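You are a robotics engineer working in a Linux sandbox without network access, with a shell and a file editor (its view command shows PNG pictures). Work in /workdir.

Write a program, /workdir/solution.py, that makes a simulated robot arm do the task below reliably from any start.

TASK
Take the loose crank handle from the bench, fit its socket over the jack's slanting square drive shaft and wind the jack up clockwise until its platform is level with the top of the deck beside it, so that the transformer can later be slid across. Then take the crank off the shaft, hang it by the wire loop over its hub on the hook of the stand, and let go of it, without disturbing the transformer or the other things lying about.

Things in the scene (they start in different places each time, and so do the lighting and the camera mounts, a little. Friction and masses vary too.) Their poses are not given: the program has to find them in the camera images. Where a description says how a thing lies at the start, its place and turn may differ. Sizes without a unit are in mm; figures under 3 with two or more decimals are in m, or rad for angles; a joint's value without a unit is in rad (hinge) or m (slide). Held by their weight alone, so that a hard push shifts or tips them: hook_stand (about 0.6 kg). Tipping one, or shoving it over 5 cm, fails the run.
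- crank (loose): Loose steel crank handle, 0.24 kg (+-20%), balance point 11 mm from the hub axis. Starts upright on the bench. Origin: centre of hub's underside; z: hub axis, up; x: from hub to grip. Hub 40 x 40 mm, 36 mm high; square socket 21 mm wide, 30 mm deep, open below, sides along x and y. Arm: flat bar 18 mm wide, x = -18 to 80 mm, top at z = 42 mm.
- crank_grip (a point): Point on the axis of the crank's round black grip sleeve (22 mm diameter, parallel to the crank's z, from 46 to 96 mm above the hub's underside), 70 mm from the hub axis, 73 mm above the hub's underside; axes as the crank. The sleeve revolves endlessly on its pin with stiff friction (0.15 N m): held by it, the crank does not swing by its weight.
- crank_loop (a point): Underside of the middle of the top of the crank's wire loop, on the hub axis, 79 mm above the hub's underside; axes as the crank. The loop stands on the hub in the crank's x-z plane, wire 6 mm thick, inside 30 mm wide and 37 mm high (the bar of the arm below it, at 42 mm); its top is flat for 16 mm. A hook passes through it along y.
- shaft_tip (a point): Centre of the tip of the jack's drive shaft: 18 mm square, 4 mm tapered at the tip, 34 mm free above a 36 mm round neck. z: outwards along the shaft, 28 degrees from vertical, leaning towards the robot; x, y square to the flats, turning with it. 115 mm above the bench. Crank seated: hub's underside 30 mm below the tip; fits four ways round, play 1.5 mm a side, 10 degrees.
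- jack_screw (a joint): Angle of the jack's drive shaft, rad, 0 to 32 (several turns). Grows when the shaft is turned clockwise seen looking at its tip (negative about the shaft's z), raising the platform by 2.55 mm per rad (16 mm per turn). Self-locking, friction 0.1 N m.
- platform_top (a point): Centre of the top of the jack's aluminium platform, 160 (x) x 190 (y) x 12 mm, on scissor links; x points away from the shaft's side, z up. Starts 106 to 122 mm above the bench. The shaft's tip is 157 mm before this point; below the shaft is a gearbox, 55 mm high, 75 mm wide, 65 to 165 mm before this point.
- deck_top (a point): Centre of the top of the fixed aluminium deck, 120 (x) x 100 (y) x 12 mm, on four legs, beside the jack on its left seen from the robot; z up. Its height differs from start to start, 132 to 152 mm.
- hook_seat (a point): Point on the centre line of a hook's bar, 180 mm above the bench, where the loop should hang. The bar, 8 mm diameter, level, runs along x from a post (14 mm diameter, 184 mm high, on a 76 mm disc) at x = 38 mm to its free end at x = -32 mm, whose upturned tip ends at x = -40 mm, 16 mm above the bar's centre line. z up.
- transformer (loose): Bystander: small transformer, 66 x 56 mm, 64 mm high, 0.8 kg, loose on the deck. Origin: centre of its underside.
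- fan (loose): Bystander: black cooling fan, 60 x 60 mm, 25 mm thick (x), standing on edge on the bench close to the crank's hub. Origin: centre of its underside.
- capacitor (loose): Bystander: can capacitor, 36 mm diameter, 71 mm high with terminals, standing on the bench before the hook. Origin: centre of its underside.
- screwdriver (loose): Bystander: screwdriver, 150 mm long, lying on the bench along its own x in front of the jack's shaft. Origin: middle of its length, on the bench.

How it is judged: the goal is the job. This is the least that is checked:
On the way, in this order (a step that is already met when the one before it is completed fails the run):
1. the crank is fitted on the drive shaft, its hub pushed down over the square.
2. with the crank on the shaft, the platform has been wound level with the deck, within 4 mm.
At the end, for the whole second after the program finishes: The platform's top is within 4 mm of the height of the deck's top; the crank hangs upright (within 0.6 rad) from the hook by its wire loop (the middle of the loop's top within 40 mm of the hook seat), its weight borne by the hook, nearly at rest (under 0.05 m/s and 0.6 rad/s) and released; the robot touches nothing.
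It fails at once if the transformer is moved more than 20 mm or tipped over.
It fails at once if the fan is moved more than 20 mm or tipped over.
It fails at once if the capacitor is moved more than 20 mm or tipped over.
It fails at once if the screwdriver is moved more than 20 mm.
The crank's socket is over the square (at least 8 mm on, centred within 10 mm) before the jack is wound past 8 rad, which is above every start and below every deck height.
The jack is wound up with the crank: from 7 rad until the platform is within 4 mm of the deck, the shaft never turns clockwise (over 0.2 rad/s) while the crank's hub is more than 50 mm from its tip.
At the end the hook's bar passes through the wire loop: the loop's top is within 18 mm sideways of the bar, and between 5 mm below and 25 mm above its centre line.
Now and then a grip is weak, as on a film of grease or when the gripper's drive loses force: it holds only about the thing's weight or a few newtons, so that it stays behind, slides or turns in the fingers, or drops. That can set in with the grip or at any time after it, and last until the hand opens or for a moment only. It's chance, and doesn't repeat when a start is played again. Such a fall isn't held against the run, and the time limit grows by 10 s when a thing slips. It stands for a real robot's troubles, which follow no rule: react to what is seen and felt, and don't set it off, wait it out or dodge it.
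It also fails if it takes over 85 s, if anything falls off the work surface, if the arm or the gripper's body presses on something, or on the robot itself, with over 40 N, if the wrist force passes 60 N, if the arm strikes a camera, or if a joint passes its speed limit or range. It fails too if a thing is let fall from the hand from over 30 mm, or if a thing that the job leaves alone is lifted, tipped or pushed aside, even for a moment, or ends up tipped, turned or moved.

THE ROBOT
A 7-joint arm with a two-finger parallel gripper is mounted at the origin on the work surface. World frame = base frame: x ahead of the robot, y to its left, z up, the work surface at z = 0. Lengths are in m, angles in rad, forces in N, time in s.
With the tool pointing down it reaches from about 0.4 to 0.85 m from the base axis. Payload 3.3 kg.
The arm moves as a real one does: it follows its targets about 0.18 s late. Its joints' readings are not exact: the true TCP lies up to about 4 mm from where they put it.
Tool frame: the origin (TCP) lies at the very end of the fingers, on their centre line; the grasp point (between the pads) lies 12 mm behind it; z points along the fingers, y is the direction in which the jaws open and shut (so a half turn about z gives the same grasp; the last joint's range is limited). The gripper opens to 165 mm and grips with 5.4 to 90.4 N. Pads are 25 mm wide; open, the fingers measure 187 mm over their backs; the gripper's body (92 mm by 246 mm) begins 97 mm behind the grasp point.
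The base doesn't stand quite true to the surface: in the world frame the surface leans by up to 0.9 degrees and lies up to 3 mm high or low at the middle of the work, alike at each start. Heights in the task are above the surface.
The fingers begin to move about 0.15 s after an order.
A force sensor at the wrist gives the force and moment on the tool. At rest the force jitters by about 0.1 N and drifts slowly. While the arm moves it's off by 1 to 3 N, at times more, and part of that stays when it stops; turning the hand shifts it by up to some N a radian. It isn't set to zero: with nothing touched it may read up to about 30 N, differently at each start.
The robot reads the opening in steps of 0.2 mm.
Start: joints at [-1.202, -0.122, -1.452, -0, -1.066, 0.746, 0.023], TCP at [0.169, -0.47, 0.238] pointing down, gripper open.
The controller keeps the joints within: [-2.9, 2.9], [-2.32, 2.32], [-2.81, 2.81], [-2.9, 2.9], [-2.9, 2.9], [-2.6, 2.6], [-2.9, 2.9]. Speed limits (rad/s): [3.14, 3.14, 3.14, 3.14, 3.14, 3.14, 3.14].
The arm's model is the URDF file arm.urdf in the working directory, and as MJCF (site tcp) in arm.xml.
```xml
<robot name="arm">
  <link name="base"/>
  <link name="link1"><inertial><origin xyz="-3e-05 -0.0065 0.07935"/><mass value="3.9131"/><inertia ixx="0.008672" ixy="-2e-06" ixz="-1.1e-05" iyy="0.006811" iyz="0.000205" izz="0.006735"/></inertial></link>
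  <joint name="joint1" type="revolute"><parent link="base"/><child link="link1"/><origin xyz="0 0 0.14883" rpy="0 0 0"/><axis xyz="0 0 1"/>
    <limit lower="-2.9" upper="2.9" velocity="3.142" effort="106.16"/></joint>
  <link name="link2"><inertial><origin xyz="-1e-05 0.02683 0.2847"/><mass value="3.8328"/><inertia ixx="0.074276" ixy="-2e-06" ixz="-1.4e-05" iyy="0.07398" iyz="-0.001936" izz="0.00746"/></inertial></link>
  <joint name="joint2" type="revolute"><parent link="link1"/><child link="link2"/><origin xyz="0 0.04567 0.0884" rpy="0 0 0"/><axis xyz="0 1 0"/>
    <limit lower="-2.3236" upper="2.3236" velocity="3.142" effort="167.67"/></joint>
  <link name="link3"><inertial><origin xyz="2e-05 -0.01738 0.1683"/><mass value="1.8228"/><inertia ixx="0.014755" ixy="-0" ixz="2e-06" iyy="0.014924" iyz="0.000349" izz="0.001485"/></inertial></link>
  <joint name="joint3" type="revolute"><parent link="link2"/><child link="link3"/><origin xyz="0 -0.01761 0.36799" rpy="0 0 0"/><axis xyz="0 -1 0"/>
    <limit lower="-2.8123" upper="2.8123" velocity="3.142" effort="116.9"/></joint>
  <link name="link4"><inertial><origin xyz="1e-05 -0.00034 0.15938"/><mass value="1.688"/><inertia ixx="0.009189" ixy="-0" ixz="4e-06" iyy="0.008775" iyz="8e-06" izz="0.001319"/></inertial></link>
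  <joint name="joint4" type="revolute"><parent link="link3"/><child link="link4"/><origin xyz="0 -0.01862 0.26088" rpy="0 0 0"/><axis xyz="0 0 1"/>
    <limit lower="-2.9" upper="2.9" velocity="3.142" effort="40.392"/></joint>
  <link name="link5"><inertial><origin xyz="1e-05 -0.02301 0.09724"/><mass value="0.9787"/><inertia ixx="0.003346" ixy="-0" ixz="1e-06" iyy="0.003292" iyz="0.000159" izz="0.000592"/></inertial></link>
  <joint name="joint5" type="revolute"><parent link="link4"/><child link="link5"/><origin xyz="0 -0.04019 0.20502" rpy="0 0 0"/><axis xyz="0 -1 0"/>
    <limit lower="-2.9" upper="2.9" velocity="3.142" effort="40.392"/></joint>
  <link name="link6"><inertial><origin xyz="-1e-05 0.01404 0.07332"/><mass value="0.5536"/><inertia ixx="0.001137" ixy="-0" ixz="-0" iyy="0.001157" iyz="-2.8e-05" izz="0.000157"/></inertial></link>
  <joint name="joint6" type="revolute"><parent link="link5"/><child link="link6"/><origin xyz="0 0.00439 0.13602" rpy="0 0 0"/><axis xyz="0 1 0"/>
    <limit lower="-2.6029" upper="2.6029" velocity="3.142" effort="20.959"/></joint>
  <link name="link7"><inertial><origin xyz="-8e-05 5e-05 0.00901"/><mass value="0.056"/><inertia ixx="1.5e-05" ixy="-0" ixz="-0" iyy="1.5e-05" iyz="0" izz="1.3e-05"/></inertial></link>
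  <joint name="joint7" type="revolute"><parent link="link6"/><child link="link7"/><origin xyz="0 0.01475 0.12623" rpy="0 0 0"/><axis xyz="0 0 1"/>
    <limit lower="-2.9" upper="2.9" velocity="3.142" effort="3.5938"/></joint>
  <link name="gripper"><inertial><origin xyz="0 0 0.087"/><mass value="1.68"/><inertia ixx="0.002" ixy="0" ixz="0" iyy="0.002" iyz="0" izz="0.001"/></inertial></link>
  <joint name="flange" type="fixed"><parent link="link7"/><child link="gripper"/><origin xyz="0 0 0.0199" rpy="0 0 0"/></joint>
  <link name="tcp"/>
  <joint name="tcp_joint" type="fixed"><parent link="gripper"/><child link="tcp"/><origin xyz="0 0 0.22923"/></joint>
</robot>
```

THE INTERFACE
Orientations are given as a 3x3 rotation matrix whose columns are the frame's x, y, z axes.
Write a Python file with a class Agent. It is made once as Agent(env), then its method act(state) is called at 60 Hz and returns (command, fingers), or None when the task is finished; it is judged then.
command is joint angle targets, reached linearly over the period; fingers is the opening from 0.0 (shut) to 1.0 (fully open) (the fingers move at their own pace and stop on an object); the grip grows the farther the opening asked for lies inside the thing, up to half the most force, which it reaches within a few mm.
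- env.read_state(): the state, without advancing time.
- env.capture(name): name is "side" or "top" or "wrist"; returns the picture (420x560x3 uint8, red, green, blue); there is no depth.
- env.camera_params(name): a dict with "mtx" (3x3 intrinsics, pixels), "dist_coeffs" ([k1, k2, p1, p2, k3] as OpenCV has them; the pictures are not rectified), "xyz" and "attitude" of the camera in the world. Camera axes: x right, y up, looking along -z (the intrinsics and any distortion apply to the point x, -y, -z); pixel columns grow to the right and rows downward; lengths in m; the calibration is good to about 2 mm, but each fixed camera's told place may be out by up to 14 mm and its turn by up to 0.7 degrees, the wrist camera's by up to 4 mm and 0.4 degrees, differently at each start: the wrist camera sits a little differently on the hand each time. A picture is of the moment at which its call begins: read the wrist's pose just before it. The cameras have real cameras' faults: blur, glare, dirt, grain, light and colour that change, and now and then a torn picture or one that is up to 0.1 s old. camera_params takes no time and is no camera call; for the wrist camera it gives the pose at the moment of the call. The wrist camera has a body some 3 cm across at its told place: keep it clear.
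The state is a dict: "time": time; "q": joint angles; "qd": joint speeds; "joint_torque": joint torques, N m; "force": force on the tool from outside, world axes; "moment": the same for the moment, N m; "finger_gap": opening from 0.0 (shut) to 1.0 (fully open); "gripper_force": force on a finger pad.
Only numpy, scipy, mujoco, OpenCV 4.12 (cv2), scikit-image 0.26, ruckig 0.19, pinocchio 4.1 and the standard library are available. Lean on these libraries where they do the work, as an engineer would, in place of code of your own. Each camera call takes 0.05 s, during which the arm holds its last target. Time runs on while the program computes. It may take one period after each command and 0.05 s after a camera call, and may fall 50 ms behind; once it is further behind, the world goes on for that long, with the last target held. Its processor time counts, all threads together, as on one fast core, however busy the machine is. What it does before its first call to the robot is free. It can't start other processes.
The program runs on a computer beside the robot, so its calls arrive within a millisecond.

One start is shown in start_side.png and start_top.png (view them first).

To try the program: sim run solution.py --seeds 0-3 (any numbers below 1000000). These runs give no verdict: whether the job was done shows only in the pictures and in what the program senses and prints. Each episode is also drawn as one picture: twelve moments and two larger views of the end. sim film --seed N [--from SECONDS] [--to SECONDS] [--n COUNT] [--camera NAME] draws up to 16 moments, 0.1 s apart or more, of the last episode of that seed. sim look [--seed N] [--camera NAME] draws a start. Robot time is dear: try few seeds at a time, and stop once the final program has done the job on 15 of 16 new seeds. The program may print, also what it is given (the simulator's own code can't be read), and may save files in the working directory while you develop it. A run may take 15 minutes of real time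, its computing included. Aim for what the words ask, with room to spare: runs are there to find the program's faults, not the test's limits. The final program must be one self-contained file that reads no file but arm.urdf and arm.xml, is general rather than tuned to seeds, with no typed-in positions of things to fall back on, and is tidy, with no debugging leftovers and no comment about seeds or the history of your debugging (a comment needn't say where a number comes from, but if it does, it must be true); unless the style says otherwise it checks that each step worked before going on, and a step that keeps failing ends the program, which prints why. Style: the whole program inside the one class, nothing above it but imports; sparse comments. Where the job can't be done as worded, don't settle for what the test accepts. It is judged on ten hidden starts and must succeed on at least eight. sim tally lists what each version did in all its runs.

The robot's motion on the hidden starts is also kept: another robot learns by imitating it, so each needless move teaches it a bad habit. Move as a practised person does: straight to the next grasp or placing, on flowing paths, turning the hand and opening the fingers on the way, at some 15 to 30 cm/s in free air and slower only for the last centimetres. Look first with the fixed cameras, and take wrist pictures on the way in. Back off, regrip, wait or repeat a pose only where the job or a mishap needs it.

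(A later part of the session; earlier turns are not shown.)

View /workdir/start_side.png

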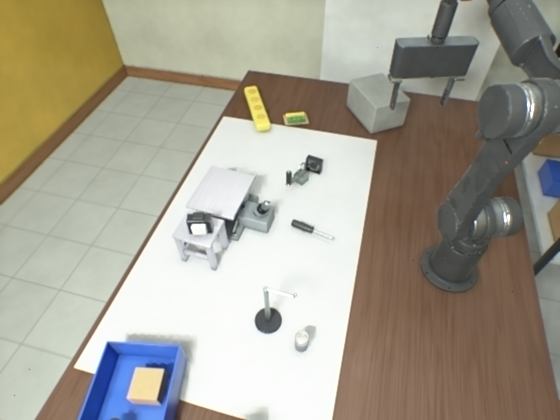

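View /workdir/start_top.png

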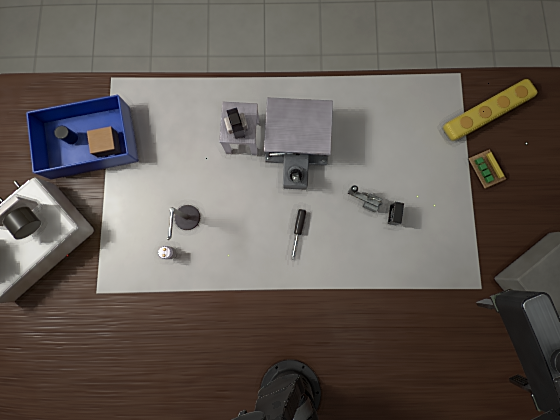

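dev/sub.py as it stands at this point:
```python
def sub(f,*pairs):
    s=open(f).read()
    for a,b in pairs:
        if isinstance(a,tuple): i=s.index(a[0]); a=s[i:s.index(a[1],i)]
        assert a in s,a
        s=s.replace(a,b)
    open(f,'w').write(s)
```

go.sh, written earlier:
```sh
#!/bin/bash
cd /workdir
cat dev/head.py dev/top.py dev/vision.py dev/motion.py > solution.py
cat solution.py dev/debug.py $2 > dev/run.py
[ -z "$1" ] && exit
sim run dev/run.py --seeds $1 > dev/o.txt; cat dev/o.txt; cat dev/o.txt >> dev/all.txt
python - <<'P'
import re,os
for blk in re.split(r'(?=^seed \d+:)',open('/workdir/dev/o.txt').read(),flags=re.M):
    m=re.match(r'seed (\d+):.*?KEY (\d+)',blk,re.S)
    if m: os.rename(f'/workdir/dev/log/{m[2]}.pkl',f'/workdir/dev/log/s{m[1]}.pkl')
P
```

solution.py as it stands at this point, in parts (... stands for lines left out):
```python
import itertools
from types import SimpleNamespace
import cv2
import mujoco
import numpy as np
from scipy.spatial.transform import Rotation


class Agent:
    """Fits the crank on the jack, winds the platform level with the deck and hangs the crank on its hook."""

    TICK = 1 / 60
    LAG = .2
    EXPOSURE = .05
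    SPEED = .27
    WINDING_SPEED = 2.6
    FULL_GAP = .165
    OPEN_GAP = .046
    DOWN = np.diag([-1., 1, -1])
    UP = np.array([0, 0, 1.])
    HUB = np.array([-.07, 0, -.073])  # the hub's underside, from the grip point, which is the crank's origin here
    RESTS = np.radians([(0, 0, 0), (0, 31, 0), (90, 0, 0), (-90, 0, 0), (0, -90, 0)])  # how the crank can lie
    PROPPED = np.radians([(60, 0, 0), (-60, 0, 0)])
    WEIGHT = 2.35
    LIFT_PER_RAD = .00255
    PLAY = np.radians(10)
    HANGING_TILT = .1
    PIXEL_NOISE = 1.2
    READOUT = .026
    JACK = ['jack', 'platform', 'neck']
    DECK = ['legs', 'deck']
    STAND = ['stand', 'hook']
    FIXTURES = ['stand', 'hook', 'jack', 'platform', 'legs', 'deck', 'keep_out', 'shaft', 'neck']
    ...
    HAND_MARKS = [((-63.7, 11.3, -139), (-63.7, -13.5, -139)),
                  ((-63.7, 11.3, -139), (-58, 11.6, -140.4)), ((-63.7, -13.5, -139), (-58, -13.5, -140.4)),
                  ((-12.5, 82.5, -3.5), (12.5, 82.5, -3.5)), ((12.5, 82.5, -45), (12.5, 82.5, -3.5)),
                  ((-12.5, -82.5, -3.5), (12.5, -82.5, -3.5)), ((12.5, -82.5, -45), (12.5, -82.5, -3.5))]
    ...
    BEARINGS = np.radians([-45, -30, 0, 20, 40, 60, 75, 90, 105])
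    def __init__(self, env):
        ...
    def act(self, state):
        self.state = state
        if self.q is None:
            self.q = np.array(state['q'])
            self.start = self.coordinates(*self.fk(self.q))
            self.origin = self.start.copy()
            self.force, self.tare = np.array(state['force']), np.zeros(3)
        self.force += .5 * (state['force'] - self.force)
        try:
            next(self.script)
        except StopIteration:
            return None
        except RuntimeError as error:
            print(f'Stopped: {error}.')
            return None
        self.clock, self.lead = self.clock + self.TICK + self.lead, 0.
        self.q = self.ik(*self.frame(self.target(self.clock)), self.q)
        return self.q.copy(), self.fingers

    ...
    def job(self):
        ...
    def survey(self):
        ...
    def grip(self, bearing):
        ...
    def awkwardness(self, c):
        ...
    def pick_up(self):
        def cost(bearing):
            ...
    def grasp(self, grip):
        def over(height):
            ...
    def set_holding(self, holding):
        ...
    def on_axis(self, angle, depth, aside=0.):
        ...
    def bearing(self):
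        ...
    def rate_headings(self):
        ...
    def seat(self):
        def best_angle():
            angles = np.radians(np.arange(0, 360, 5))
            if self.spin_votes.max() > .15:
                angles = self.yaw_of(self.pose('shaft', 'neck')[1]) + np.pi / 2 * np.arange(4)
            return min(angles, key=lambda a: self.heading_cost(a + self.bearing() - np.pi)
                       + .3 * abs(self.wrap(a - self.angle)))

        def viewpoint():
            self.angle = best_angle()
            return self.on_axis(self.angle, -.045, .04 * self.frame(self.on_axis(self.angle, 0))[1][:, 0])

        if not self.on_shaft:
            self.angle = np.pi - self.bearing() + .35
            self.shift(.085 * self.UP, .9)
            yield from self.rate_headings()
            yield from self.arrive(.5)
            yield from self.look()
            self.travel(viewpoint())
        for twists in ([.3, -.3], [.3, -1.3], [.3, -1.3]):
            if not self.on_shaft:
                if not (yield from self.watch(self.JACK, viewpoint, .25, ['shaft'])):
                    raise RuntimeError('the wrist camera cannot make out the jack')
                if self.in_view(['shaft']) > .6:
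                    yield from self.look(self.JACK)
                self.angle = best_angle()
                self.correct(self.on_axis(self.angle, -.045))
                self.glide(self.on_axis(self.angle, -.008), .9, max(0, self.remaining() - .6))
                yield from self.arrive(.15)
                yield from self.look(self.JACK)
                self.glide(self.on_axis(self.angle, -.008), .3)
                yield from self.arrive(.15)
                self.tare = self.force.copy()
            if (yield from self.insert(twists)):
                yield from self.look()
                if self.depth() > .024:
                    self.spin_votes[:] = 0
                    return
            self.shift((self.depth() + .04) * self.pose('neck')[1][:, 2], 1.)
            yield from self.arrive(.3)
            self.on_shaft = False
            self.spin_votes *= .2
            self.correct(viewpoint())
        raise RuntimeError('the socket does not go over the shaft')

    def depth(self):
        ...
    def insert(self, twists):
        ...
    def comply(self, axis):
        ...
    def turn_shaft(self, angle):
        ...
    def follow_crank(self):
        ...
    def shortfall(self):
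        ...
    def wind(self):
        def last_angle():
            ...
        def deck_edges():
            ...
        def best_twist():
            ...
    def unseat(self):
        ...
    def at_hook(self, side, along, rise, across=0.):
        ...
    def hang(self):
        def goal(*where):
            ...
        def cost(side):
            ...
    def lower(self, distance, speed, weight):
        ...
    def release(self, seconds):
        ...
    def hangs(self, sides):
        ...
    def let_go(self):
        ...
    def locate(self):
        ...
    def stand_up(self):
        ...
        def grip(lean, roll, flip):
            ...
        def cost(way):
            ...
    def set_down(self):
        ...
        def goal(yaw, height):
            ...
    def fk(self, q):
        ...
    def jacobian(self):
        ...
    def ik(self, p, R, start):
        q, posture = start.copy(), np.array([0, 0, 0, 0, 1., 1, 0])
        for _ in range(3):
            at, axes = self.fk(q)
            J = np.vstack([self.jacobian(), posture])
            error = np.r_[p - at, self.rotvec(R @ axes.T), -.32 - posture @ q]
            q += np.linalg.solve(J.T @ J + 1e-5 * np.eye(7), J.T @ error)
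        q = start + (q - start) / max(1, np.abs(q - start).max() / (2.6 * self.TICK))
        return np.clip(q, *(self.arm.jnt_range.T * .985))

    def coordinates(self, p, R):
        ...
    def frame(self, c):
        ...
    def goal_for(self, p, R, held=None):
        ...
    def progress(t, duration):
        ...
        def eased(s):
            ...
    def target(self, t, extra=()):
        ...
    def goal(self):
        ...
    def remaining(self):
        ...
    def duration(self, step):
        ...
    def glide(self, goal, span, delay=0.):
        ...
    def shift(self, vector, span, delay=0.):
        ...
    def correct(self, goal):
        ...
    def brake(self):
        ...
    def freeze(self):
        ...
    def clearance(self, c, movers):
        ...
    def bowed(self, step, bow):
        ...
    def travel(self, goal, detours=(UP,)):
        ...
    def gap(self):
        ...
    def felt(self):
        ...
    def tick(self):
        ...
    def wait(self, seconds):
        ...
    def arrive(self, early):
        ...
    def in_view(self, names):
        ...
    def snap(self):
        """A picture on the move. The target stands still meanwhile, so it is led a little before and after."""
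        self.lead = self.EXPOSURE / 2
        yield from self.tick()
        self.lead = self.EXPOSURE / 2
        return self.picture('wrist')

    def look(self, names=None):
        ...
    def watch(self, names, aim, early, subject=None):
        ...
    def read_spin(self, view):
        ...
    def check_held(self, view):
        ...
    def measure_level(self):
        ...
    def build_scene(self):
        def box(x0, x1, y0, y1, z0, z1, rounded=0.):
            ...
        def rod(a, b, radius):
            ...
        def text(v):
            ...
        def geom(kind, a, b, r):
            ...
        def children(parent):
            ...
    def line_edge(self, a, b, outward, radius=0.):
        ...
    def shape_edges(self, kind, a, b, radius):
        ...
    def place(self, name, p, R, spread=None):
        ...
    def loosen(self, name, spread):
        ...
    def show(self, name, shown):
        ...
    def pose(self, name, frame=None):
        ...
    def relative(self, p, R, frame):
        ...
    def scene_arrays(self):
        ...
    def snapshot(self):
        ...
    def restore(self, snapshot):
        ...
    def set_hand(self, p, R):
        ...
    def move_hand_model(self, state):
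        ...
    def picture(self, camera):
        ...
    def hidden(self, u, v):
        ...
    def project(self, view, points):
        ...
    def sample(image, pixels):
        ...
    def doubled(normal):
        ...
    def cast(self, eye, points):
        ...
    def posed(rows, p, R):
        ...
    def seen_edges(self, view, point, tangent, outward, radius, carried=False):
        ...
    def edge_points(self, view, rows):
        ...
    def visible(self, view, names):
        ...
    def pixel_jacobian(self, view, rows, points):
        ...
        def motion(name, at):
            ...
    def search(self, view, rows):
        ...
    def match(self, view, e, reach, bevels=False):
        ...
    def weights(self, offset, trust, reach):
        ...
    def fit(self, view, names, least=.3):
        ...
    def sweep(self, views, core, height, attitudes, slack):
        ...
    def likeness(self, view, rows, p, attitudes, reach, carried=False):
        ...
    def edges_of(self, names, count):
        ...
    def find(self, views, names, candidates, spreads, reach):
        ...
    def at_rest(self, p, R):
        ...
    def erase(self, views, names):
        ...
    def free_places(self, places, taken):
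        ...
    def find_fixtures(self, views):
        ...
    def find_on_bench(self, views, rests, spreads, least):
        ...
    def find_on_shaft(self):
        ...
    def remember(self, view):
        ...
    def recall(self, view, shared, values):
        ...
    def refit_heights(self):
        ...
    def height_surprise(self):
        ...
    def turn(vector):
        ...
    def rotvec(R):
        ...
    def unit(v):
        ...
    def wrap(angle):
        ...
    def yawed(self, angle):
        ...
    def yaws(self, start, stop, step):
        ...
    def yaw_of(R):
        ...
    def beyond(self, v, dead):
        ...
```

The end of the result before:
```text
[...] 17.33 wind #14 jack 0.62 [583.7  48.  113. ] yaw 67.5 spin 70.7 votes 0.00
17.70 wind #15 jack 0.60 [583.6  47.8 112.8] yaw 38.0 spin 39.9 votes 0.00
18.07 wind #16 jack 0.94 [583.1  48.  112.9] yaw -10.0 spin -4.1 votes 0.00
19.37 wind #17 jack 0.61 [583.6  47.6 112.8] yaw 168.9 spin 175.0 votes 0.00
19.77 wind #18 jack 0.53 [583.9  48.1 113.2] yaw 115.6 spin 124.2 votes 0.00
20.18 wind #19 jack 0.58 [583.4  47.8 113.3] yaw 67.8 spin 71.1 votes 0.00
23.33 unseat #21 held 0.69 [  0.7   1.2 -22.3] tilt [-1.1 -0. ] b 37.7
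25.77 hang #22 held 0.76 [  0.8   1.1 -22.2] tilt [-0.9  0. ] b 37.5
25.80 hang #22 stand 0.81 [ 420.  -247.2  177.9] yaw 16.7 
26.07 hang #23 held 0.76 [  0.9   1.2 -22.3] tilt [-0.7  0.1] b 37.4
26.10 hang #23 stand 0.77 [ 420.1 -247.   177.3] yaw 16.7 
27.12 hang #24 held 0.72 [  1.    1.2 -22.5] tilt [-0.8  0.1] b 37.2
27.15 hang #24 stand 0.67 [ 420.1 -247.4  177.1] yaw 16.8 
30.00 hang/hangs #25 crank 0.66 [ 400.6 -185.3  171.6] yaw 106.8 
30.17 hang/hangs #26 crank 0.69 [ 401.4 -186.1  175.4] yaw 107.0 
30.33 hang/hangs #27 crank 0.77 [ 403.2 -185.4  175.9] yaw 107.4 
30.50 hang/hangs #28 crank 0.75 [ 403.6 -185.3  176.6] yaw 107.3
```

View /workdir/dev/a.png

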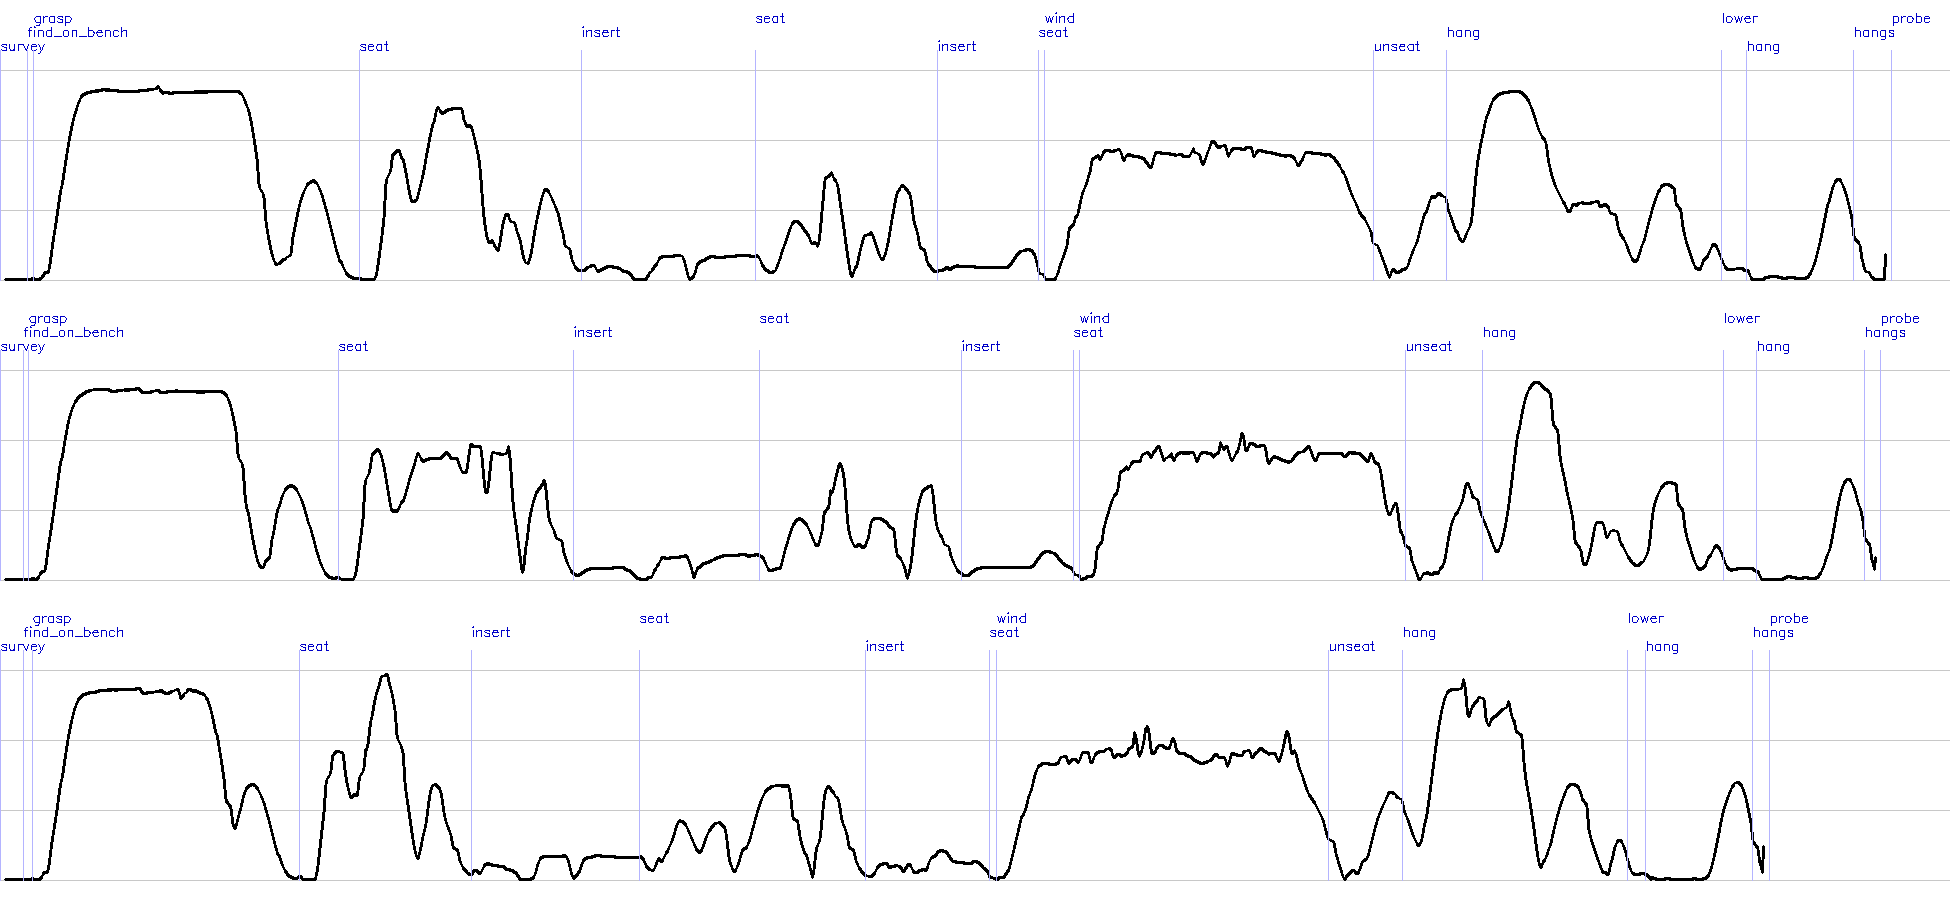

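```bash
cd /workdir/dev && python - <<'E'
from sub import sub
sub('top.py',
(("        self.clock, self.lead = self.clock + self.TICK","        return self.q.copy()"),'''        period, self.lead = self.TICK + self.lead, 0.
        step = self.ik(*self.frame(self.target(self.clock + period)), self.q) - self.q
        pace = 1 / max(1, np.abs(step).max() / (self.JOINT_SPEED * period))
        self.clock += pace * period
        self.q += pace * step
'''),
("    SPEED = .27\n","    SPEED = .27\n    JOINT_SPEED = 1.9\n"),
("    EXPOSURE = .05\n","    CAMERA_TIME = .05\n"))
sub('motion.py',("        q = start + (q - start) / max(1, np.abs(q - start).max() / (2.6 * self.TICK))\n",""),("self.EXPOSURE","self.CAMERA_TIME"))
sub('job.py',("([.3, -.3], [.3, -1.3], [.3, -1.3])","([.4, -.5], [.5, -1.3], [.5, -1.3])"))
E
./go.sh; sed -n 1,575p ../solution.py
```

```text
import itertools
from types import SimpleNamespace

import cv2
import mujoco
import numpy as np
from scipy.spatial.transform import Rotation


class Agent:
    """Fits the crank on the jack, winds the platform level with the deck and hangs the crank on its hook."""

    TICK = 1 / 60
    LAG = .2
    CAMERA_TIME = .05
    SPEED = .27
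    JOINT_SPEED = 1.9
    WINDING_SPEED = 2.6
    FULL_GAP = .165
    OPEN_GAP = .046
    DOWN = np.diag([-1., 1, -1])
    UP = np.array([0, 0, 1.])
    HUB = np.array([-.07, 0, -.073])  # the hub's underside, from the grip point, which is the crank's origin here
    RESTS = np.radians([(0, 0, 0), (0, 31, 0), (90, 0, 0), (-90, 0, 0), (0, -90, 0)])  # how the crank can lie
    PROPPED = np.radians([(60, 0, 0), (-60, 0, 0)])
    WEIGHT = 2.35
    LIFT_PER_RAD = .00255
    PLAY = np.radians(10)
    HANGING_TILT = .1
    PIXEL_NOISE = 1.2
    READOUT = .026
    JACK = ['jack', 'platform', 'neck']
    DECK = ['legs', 'deck']
    STAND = ['stand', 'hook']
    FIXTURES = ['stand', 'hook', 'jack', 'platform', 'legs', 'deck', 'keep_out', 'shaft', 'neck']
    # Edges of the bracket in the wrist camera's view and of the open fingers, in the tool frame, mm.
    HAND_MARKS = [((-63.7, 11.3, -139), (-63.7, -13.5, -139)),
                  ((-63.7, 11.3, -139), (-58, 11.6, -140.4)), ((-63.7, -13.5, -139), (-58, -13.5, -140.4)),
                  ((-12.5, 82.5, -3.5), (12.5, 82.5, -3.5)), ((12.5, 82.5, -45), (12.5, 82.5, -3.5)),
                  ((-12.5, -82.5, -3.5), (12.5, -82.5, -3.5)), ((12.5, -82.5, -45), (12.5, -82.5, -3.5))]
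    # Bearings of the hub from the fingers at which the wrist camera sees it; 0 is the camera's side.
    BEARINGS = np.radians([-45, -30, 0, 20, 40, 60, 75, 90, 105])

    def __init__(self, env):
        cv2.setNumThreads(1)
        self.env = env
        self.arm = mujoco.MjModel.from_xml_path('arm.xml')
        self.joints = mujoco.MjData(self.arm)
        self.random = np.random.default_rng(0)
        self.build_scene()
        self.rectify, self.blind, self.records = {}, None, []
        self.readout = self.READOUT
        self.spin_votes = np.zeros(45)
        self.clock, self.lead, self.strokes, self.q, self.fingers = 0., 0., [], None, 1.
        self.angle = self.square = self.wound = 0.
        self.holding = self.on_shaft = self.level = False
        self.script = self.job()

    def act(self, state):
        self.state = state
        if self.q is None:
            self.q = np.array(state['q'])
            self.start = self.coordinates(*self.fk(self.q))
            self.origin = self.start.copy()
            self.force, self.tare = np.array(state['force']), np.zeros(3)
        self.force += .5 * (state['force'] - self.force)
        try:
            next(self.script)
        except StopIteration:
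            return None
        except RuntimeError as error:
            print(f'Stopped: {error}.')
            return None
        period, self.lead = self.TICK + self.lead, 0.
        step = self.ik(*self.frame(self.target(self.clock + period)), self.q) - self.q
        pace = 1 / max(1, np.abs(step).max() / (self.JOINT_SPEED * period))
        self.clock += pace * period
        self.q += pace * step
        return self.q.copy(), self.fingers

    # ---- the job; each step is a generator that yields once per control period ----

    def job(self):
        yield from self.survey()
        for _ in range(7):
            try:
                if not self.on_shaft and self.pose('crank')[1][2, 2] < .95:
                    yield from self.stand_up()
                    yield from self.locate()
                    continue
                yield from self.pick_up()
                if not self.level:
                    yield from self.seat()
                    yield from self.wind()
                if self.on_shaft:
                    yield from self.unseat()
                yield from self.hang()
                return
            except InterruptedError as mishap:
                print(f'Recovering: {mishap}.')
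            yield from self.let_go()
            if (yield from self.locate()) == 'hook' and self.level:
                return
        raise RuntimeError('too many mishaps with the crank')

    def survey(self):
        for _ in range(2):
            self.lens = self.picture('wrist')
            if (yield from self.fit(self.lens, ['hand'], .45)) >= .45:
                break
        p, R = self.pose('hand')
        self.blind = self.project(self.lens, p + R @ self.HAND_MARKS[0][0] / 1e3).astype(int)
        unknown = self.snapshot(), self.cov.copy()
        for least in (.42, .42, .38, .38):
            views = [self.picture('side'), self.picture('top')]
            missing = yield from self.find_fixtures(views)
            if not missing and (yield from self.find_on_bench(views, self.RESTS[:1], [[4, 4, .5, .3, .3, 4]], least)):
                self.home = self.pose('crank')
                return
            self.restore(unknown[0])
            self.cov = unknown[1].copy()
        raise RuntimeError(f'cannot find the {missing or "crank"}')

    def grip(self, bearing):
        """The crank's pose in the hand when held by its sleeve with the hub at this bearing."""
        return np.array([0, 0, -.018]), self.yawed(bearing) @ np.diag([1., -1, -1])

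    def awkwardness(self, c):
        return (20 * max(0, abs(c[5] - np.arctan2(c[1], c[0])) - 2.6)
                + 300 * max(0, .025 - self.clearance(c, ['palm', 'hand'])))

    def pick_up(self):
        def cost(bearing):
            c = self.goal_for(*self.pose('crank'), self.grip(bearing))
            return .5 * abs(c[5] - self.goal()[5]) + .5 * abs(c[5] - .3) + .8 * abs(bearing - 1.4) + self.awkwardness(c)

        bearing = min(self.BEARINGS, key=cost)
        yield from self.grasp(lambda: self.grip(bearing))

    def grasp(self, grip):
        def over(height):
            c = self.goal_for(*self.pose('crank'), grip())
            return c - np.r_[height * self.frame(c)[1][:, 2], 0, 0, 0]

        if self.clearance(over(0), ['palm']) < .003:
            raise RuntimeError('there is no room for the hand to reach the crank')
        self.fingers = self.OPEN_GAP / self.FULL_GAP
        self.travel(over(.085))
        if not (yield from self.watch(['crank'], lambda: over(.085), .45)):
            raise InterruptedError('the crank is not where it was seen')
        self.glide(over(0), 1.2)
        yield from self.wait(.3)
        yield from self.look(['crank'])
        self.glide(over(0), .45)
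        self.tare = self.force.copy()
        while self.remaining() > 0:
            if self.felt() @ self.frame(self.goal())[1][:, 2] < -8:
                self.freeze()
                raise InterruptedError('a finger has landed on something')
            yield
        self.tare = self.force - self.WEIGHT * self.UP
        for _ in range(3):
            self.fingers, until = 0., self.clock + .8
            while self.state['gripper_force'] < 30 and self.clock < until:
                yield
            if not .018 < self.gap() < .025:
                raise InterruptedError('the fingers have missed the sleeve')
            if self.state['gripper_force'] >= 30:
                break
            self.fingers = self.OPEN_GAP / self.FULL_GAP
            yield from self.wait(.4)
        else:
            raise InterruptedError('the grip is weak')
        self.move_hand_model(self.state)
        p, R = self.pose('crank', 'hand')
        self.gripped = p * [1, 0, 1], R
        self.place('held', *self.gripped, [1.5, .5, 1.5, 1.5, 1.5, 2.5])
        self.set_holding(True)

    def set_holding(self, holding):
        self.holding, self.unseen = holding, 0
        self.show('held', holding)
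        self.show('crank', not holding)

    def on_axis(self, angle, depth, aside=0.):
        """Hand goal with the socket this far over the shaft and the crank's arm at this angle round it."""
        tip, axes = self.pose('neck')
        R = axes @ self.yawed(angle)
        return self.goal_for(tip + aside - depth * axes[:, 2] - R @ self.HUB, R)

    def bearing(self):
        return self.yaw_of(self.pose('held', 'hand')[1])

    def rate_headings(self):
        """What it costs to wind with the hand turned each way about the shaft: a poor view, or too little room."""
        tip, axes = self.pose('neck')
        headings, costs = np.radians(np.arange(-120, 136, 15)), []
        for heading in headings:
            hand = axes @ self.yawed(heading) @ self.DOWN
            circle = [self.coordinates(tip + axes @ turned @ [.07, 0, .025], hand) for turned in self.yaws(0, 360, 36)]
            costs.append(abs(heading - .35) + 300 * max(0, .025 - min(self.clearance(c, ['palm']) for c in circle)))
            yield from self.tick()
        self.heading_cost = lambda heading: np.interp(self.wrap(heading), headings, costs, 50, 50)

    def seat(self):
        def best_angle():
            angles = np.radians(np.arange(0, 360, 5))
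            if self.spin_votes.max() > .15:
                angles = self.yaw_of(self.pose('shaft', 'neck')[1]) + np.pi / 2 * np.arange(4)
            return min(angles, key=lambda a: self.heading_cost(a + self.bearing() - np.pi)
                       + .3 * abs(self.wrap(a - self.angle)))

        def viewpoint():
            self.angle = best_angle()
            return self.on_axis(self.angle, -.045, .04 * self.frame(self.on_axis(self.angle, 0))[1][:, 0])

        if not self.on_shaft:
            self.angle = np.pi - self.bearing() + .35
            self.shift(.085 * self.UP, .9)
            yield from self.rate_headings()
            yield from self.arrive(.5)
            yield from self.look()
            self.travel(viewpoint())
        for twists in ([.4, -.5], [.5, -1.3], [.5, -1.3]):
            if not self.on_shaft:
                if not (yield from self.watch(self.JACK, viewpoint, .25, ['shaft'])):
                    raise RuntimeError('the wrist camera cannot make out the jack')
                if self.in_view(['shaft']) > .6:
                    yield from self.look(self.JACK)
                self.angle = best_angle()
                self.correct(self.on_axis(self.angle, -.045))
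                self.glide(self.on_axis(self.angle, -.008), .9, max(0, self.remaining() - .6))
                yield from self.arrive(.15)
                yield from self.look(self.JACK)
                self.glide(self.on_axis(self.angle, -.008), .3)
                yield from self.arrive(.15)
                self.tare = self.force.copy()
            if (yield from self.insert(twists)):
                yield from self.look()
                if self.depth() > .024:
                    self.spin_votes[:] = 0
                    return
            self.shift((self.depth() + .04) * self.pose('neck')[1][:, 2], 1.)
            yield from self.arrive(.3)
            self.on_shaft = False
            self.spin_votes *= .2
            self.correct(viewpoint())
        raise RuntimeError('the socket does not go over the shaft')

    def depth(self):
        return self.pose('neck')[1][:, 2] @ (self.on_axis(self.angle, 0)[:3] - self.fk(self.state['q'])[0])

    def insert(self, twists):
        """Feel the socket down the shaft. Where it sits on the square's corners, twist it by the given angles."""
        axis = self.pose('neck')[1][:, 2]
        angle, speed, blocked, until = self.angle, 0., 0., self.clock + 8
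        while self.clock < until:
            depth, push = self.depth(), self.felt() @ axis
            if not self.on_shaft:
                self.on_shaft, self.square = depth > .012, self.angle
            if depth > .025 and push > 2.5 or depth > .034:
                self.origin[:3] += axis * (axis @ (self.fk(self.state['q'])[0] - self.goal()[:3]) + .0005)
                return True
            wanted = (.045 if .007 < depth < .018 else .018) * np.clip(1 - push / 5, -.5, 1)
            speed += np.clip(wanted - speed, -.01, .004)
            self.origin[:3] -= self.TICK * speed * axis
            self.comply(axis)
            blocked = blocked + self.TICK if depth < .009 and (push > 3 or blocked) else 0.
            if blocked > .3 and depth < .0075:
                if not twists:
                    return False
                step = np.clip(angle + twists[0] - self.angle, -.5 * self.TICK, .5 * self.TICK)
                self.origin += self.on_axis(self.angle + step, 0) - self.on_axis(self.angle, 0)
                self.angle += step
                twists = twists[int(abs(step) < 1e-6):]
            yield from self.tick()
        return False

    def comply(self, axis):
        self.origin[:3] += self.TICK * .0008 * self.beyond(self.felt() - self.felt() @ axis * axis, 1.5)

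    def turn_shaft(self, angle):
        self.square += angle
        self.wound -= angle
        self.world.qpos[self.dofs['shaft']][5] += angle
        self.scene.body('platform').pos[2] -= self.LIFT_PER_RAD * angle
        mujoco.mj_kinematics(self.scene, self.world)

    def follow_crank(self):
        """Bring the model's crank, shaft and platform up to date with the hand's way round the shaft."""
        (p, R), (offset, held) = self.fk(self.state['q']), self.pose('held', 'hand')
        arm = p + R @ offset - self.centre
        self.world.qpos[self.dofs['held']][5] += self.yaw_of((R @ held).T @ arm[:, None])
        self.angle += self.wrap(self.yaw_of(self.pose('neck')[1].T @ arm[:, None]) - self.angle)
        slack = self.angle - self.square
        self.turn_shaft(slack - np.clip(slack, -self.PLAY, self.PLAY))

    def shortfall(self):
        return self.pose('deck', 'platform')[0][2]

    def wind(self):
        def last_angle():
            angle = self.square - self.shortfall() / self.LIFT_PER_RAD + self.PLAY * direction
            # Every deck is over half a turn up; until it has been seen well, the hand goes on round to see more.
            return min(angle, self.square + self.wound - (3.6 if deck_edges() > 60 else 7.5))

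        def deck_edges():
            return sum(view.deck_edges for view in self.records if view.camera == 'wrist')

        def best_twist():
            """The hand turns a little about the sleeve as it winds, to end with the hub in the camera's view."""
            options = self.wrap(self.BEARINGS[1:-1] - self.bearing() - self.angle + last_angle())
            if options.min() - .25 < 0 < options.max() + .25 and np.ptp(options) < np.pi:
                return twist
            return twist + min(options, key=lambda more: abs(more) + max(
                self.heading_cost(heading + twist + u * more) for u in np.linspace(.2, 1, 5)))

        axes = self.pose('neck')[1]
        axis = axes[:, 2]
        (p, hand), (offset, held) = self.frame(self.goal()), self.pose('held', 'hand')
        self.origin, self.strokes = self.goal(), []
        grip = p + hand @ offset
        self.centre = grip - .07 * self.unit(np.cross(np.cross(axis, hand @ held[:, 0]), axis))
        self.angle += self.wrap(self.yaw_of(axes.T @ (grip - self.centre)[:, None]) - self.angle)
        heading = self.yaw_of(axes.T @ hand @ self.DOWN)
        angle, direction, speed, ahead = self.angle, -1, 0., np.inf
        twist = twist_goal = twist_rate = 0.
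        looking, due, planned, until = None, self.clock, False, self.clock + 25
        while self.wound < 24 and self.clock < until:
            self.follow_crank()
            if looking is None and self.clock > due and ahead > 1 and (len(self.records) < 9 or deck_edges() <= 60):
                due = self.clock + .08
                if self.in_view(['deck']) > (.33 if deck_edges() > 60 or self.wound < 3 else .2):
                    looking, due, planned = self.measure_level(), self.clock + .35, False
            if looking is not None and next(looking, 'done') == 'done':
                looking = None
            ahead, force, period = (last_angle() - angle) * direction, self.felt(), self.TICK + self.lead
            if np.linalg.norm(force) > 25:
                raise InterruptedError('the crank binds')
            if looking is None and not planned and (len(self.records) >= 5 or self.wound > 3):
                twist_goal, planned = best_twist(), True
            if ahead < .03 and abs(speed) < .3 and looking is None and abs(twist_goal - twist) < .03:
                if deck_edges() <= 60:
                    raise RuntimeError('the wrist camera cannot make out the deck')
                self.scene.body('platform').pos[2] += self.height_surprise()
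                mujoco.mj_kinematics(self.scene, self.world)
                if abs(self.shortfall()) < .0015:
                    self.level = True
                    return
                direction, planned = -np.sign(self.shortfall()), False
            fastest = self.WINDING_SPEED * np.clip(2.2 - np.linalg.norm(force) / 10, .2, 1)
            speed += np.clip(direction * min(fastest, np.sqrt(6 * max(ahead, 0))) - speed, -.08, .08)
            angle += speed * period
            wanted = np.clip((twist_goal - twist) / max(ahead / self.WINDING_SPEED, .2), -1.3, 1.3)
            twist_rate += np.clip(wanted - twist_rate, -.07, .07)
            twist += twist_rate * period
            outward = axes @ self.yawed(self.angle)[:, 0]
            self.centre += self.TICK * .0005 * sum(self.beyond(force @ d * d, 2.5) for d in (outward, axis))
            # The arm's lag shrinks a circle, so it is asked for a slightly wider one.
            grip = self.centre + axes @ self.yawed(angle)[:, 0] * .07 * (1 + .003 * speed ** 2)
            turned = self.turn(axis * twist) @ hand
            self.origin = self.coordinates(grip - turned @ offset, turned)
            yield from self.tick()
        raise RuntimeError('the platform does not come level')

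    def unseat(self):
        axes = self.pose('neck')[1]
        axis, seated = axes[:, 2], self.fk(self.state['q'])[0]
        # Turning back into the play takes the load off the square's flats.
        self.shift(.056 * np.copysign(self.PLAY, self.square - self.angle) * axes @ self.yawed(self.angle)[:, 1], .4)
        self.shift(.08 * axis, 1.25, .2)
        while self.remaining() > .42:
            if self.on_shaft:
                self.follow_crank()
                self.on_shaft = axis @ (self.fk(self.state['q'])[0] - seated) < .022
            self.comply(axis)
            if np.linalg.norm(self.felt()) > 30:
                self.freeze()
                raise InterruptedError('the crank sticks on the shaft')
            yield from self.tick()
        self.on_shaft = False
        self.loosen('held', [.5, .2, .5, 1, 1, 2])
        yield from self.look()
        # A crank that has slid down the fingers needs that much more lift.
        self.shift(axis * max(0, (self.pose('held', 'hand')[0] - self.gripped[0])[2]), .4)

    def at_hook(self, side, along, rise, across=0.):
        """Pose of the crank, tilted as it will hang, with its loop this far above where it rests on the bar."""
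        seat, axes = self.pose('hook')
        R = axes @ self.yawed(side * np.pi / 2) @ self.turn([0, self.HANGING_TILT, 0])
        return seat + axes @ [along, 0, rise] - R @ (self.HUB + [across, 0, .075]), R

    def hang(self):
        def goal(*where):
            return self.goal_for(*self.at_hook(side, *where))

        def cost(side):
            c = self.goal_for(*self.at_hook(side, 0, 0))
            return abs(c[5] - self.goal()[5]) + 20 * max(0, abs(c[5] - np.arctan2(c[1], c[0])) - 2.6) \
                + 300 * max(0, .025 - self.clearance(c, ['palm']))

        if self.pose('held')[0][2] < .1:
            self.shift(.1 * self.UP, 1.)
            yield from self.arrive(.6)
            yield from self.look()
        side = min((1, -1), key=cost)
        self.travel(goal(-.085, .022), [-self.pose('hook')[1][:, 0], self.UP])
        for _ in range(3):
            if not (yield from self.watch(self.STAND, lambda: goal(-.085, .022), .35, ['hook'])):
                raise RuntimeError('the wrist camera cannot make out the hook')
            yield from self.look(self.STAND)
            self.correct(goal(-.085, .022))
            self.glide(goal(0, .022), 1.2, max(0, self.remaining() - .45))
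            yield from self.arrive(.3)
            view = yield from self.snap()
            yield from self.fit(view, ['held'], .5)
            yield from self.fit(view, self.STAND)
            self.glide(goal(0, .007, .004), .6)
            yield from self.arrive(0)
            if (yield from self.lower(.018, .016, 1.8)):
                break
            self.glide(goal(0, .022), .6)
            self.glide(goal(-.085, .022), 1.2, .4)
            self.loosen('stand', [3, 3, 2, 0, 0, 3])
            yield from self.arrive(.3)
        else:
            raise RuntimeError('the hook does not take the weight')
        yield from self.release(.6)
        self.shift(-.075 * self.frame(self.goal())[1][:, 2], 1.)
        yield from self.arrive(.1)
        if not (yield from self.hangs([side])):
            raise InterruptedError('the crank is not on the hook')

    def lower(self, distance, speed, weight):
        """Go down until something bears this much of the load."""
        self.tare = self.force.copy()
        for _ in range(int(distance / speed / self.TICK)):
            self.origin[2] -= speed * self.TICK
            yield from self.tick()
            if self.felt()[2] > weight:
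                self.origin[2] += self.fk(self.state['q'])[0][2] - self.goal()[2]
                return True
        return False

    def release(self, seconds):
        self.move_hand_model(self.state)
        self.place('crank', *self.pose('held', 'bench'), [3, 3, 2, 3, 3, 3])
        self.set_holding(False)
        for gap in np.linspace(.02, .03, int(seconds / self.TICK)):
            self.fingers = gap / self.FULL_GAP
            yield
        self.fingers = self.OPEN_GAP / self.FULL_GAP
        yield from self.wait(.2)

    def hangs(self, sides):
        """Whether the crank is seen hanging from the bar by its loop; waits while it swings."""
        last = None
        for attempt in range(20):
            if last is None:
                p, R = self.at_hook(sides[attempt % len(sides)], 0, 0, .004)
                self.place('crank', *self.relative(p, R, 'bench'), [6, 6, 6, 5, 5, 6])
            else:
                self.loosen('crank', [2, 2, 3, 3, 3, 3])
            if (yield from self.look(['crank'])) > .45:
                p, R = self.pose('crank', 'hook')
                along, across, up = p + R @ (self.HUB + [0, 0, .079])
                if abs(along) > .035 or abs(across) > .013 or not -.005 < up < .015 or R[2, 2] < .88:
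                    return False
                if last is not None and np.linalg.norm(self.rotvec(R @ last.T)) < .03:
                    return True
                last = R
            elif last is None and attempt >= 3:
                return False
            yield from self.wait(.05)
        raise RuntimeError('the crank keeps swinging')

    # ---- mishaps ----

    def let_go(self):
        """Let go of the crank: on the shaft if it is there, else on the bench."""
        self.brake()
        self.move_hand_model(self.state)
        if self.holding and not self.on_shaft and self.gap() > .017:
            try:
                if np.linalg.norm(self.pose('held', 'neck')[0]) < .14:
                    self.shift(.04 * self.pose('neck')[1][:, 2], .7)
                    yield from self.arrive(.3)
                yield from self.set_down()
            except InterruptedError:
                self.brake()
        if self.holding:
            yield from self.release(0)
        self.fingers = self.OPEN_GAP / self.FULL_GAP
        yield from self.wait(.15)

    def locate(self):
        """Back away and look for the crank, first where it was let go. Returns what it rests on."""
        p, R = self.pose('crank')
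        hub = p + R @ self.HUB
        self.shift(-.08 * self.frame(self.goal())[1][:, 2], .9)
        yield from self.arrive(.35)
        tip, axes = self.pose('neck')
        if np.linalg.norm(hub - tip) < .09:
            hand = axes @ self.yawed(.35) @ self.DOWN
            self.travel(self.coordinates(tip + hand @ [.11, 0, -.16], hand))
            yield from self.arrive(0)
            if (yield from self.find_on_shaft()):
                return 'shaft'
        self.on_shaft = False
        hand = self.yawed(np.arctan2(hub[1], hub[0])) @ self.DOWN
        self.travel(self.coordinates(np.r_[hub[:2], .32] + .08 * hand[:, 0], hand))
        yield from self.arrive(0)
        if np.linalg.norm(hub - self.pose('hook')[0]) < .09 and (yield from self.hangs([1, -1])):
            return 'hook'
        spreads = [5, 5, 3, 7, 7, 5], [5, 5, 2, 5, 5, 3], [3, 3, 1.5, 2, 2, 3]
        for cameras, least in [(['wrist'], .54)] + [(['side', 'top'], .5)] * 2:
            if 'top' in cameras:
                self.travel(self.start + [0, 0, .06, 0, 0, 0])
                yield from self.arrive(0)
            views = [self.picture(camera) for camera in cameras]
            if (yield from self.find_on_bench(views, [*self.RESTS, *self.PROPPED], spreads, least)):
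                return 'bench'
        raise RuntimeError('cannot find the crank after losing it')

    def stand_up(self):
        """Take a fallen crank by its sleeve, the hand leaning towards it as far as there is room, and right it."""
        def grip(lean, roll, flip):
            p, R = self.pose('crank', 'bench')
            jaws = self.turn(roll * R[:, 2]) @ self.unit(np.cross(self.UP, R[:, 2]))
            fingers = self.turn(lean * jaws) @ self.unit(jaws[2] * jaws - self.UP)
            hand = np.c_[np.cross(flip * jaws, fingers), flip * jaws, fingers]
            room = p[2] - .004 - np.abs(hand[2, :2]) @ [.013, .03]
            return np.array([0, 0, -np.clip(room / -fingers[2], .003, .014)]), hand.T @ R

        def cost(way):
            c = self.goal_for(*self.pose('crank'), grip(*way))
            return .2 * abs(c[5] - self.goal()[5]) - 3 * way[0] + 4 * abs(way[1]) + self.awkwardness(c)

        ways = itertools.product(np.radians([45, 35, 25, 15, 0, -15]), np.radians([0, 14, -14]), (1, -1))
        way = min(ways, key=cost)
        self.loosen('crank', [2, 2, 4, 3, 3, 0])
        yield from self.grasp(lambda: grip(*way))
        self.shift(.1 * self.UP, 1.)
        yield from self.arrive(.3)
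        yield from self.set_down()

    def set_down(self):
        """Put the crank back where it first stood, as nearly upright as the hand can lean."""
        def goal(yaw, height):
            (p, R), (offset, held) = self.home, self.pose('held', 'hand')
            hub = p + R @ (self.HUB + [.015, 0, 0])
            R = R @ self.yawed(yaw)
            c = self.goal_for(hub - R @ self.HUB, R)
            c[3:5] *= min(1, 1 / np.linalg.norm(c[3:5]))
            lowest = ((self.edges['held'][:, :3] @ held.T + offset) @ self.frame(c)[1][2]).min()
            c[2] = hub[2] + height - (lowest if not self.unseen else -.11)
            return c

        yaw = min(np.radians([0, 30, -30, 60, -60, 90, -90]), key=lambda a: abs(a) + self.awkwardness(goal(a, 0)))
        if np.linalg.norm((goal(yaw, 0) - self.goal())[:2]) > .04:
            self.travel(goal(yaw, .09))
        self.glide(goal(yaw, .012), 1.1, max(0, self.remaining() - .4))
        yield from self.arrive(0)
        yield from self.lower(.012 + .09 * bool(self.unseen) + .015, .025, 2.5)
        yield from self.release(.3)

    # ---- motion: the hand's path is a sum of smooth, overlapping strokes ----

    def fk(self, q):
        self.joints.qpos[:] = q
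        mujoco.mj_kinematics(self.arm, self.joints)
        return self.joints.site_xpos[0].copy(), self.joints.site_xmat[0].reshape(3, 3).copy()

    def jacobian(self):
        J = np.zeros((6, 7))
```

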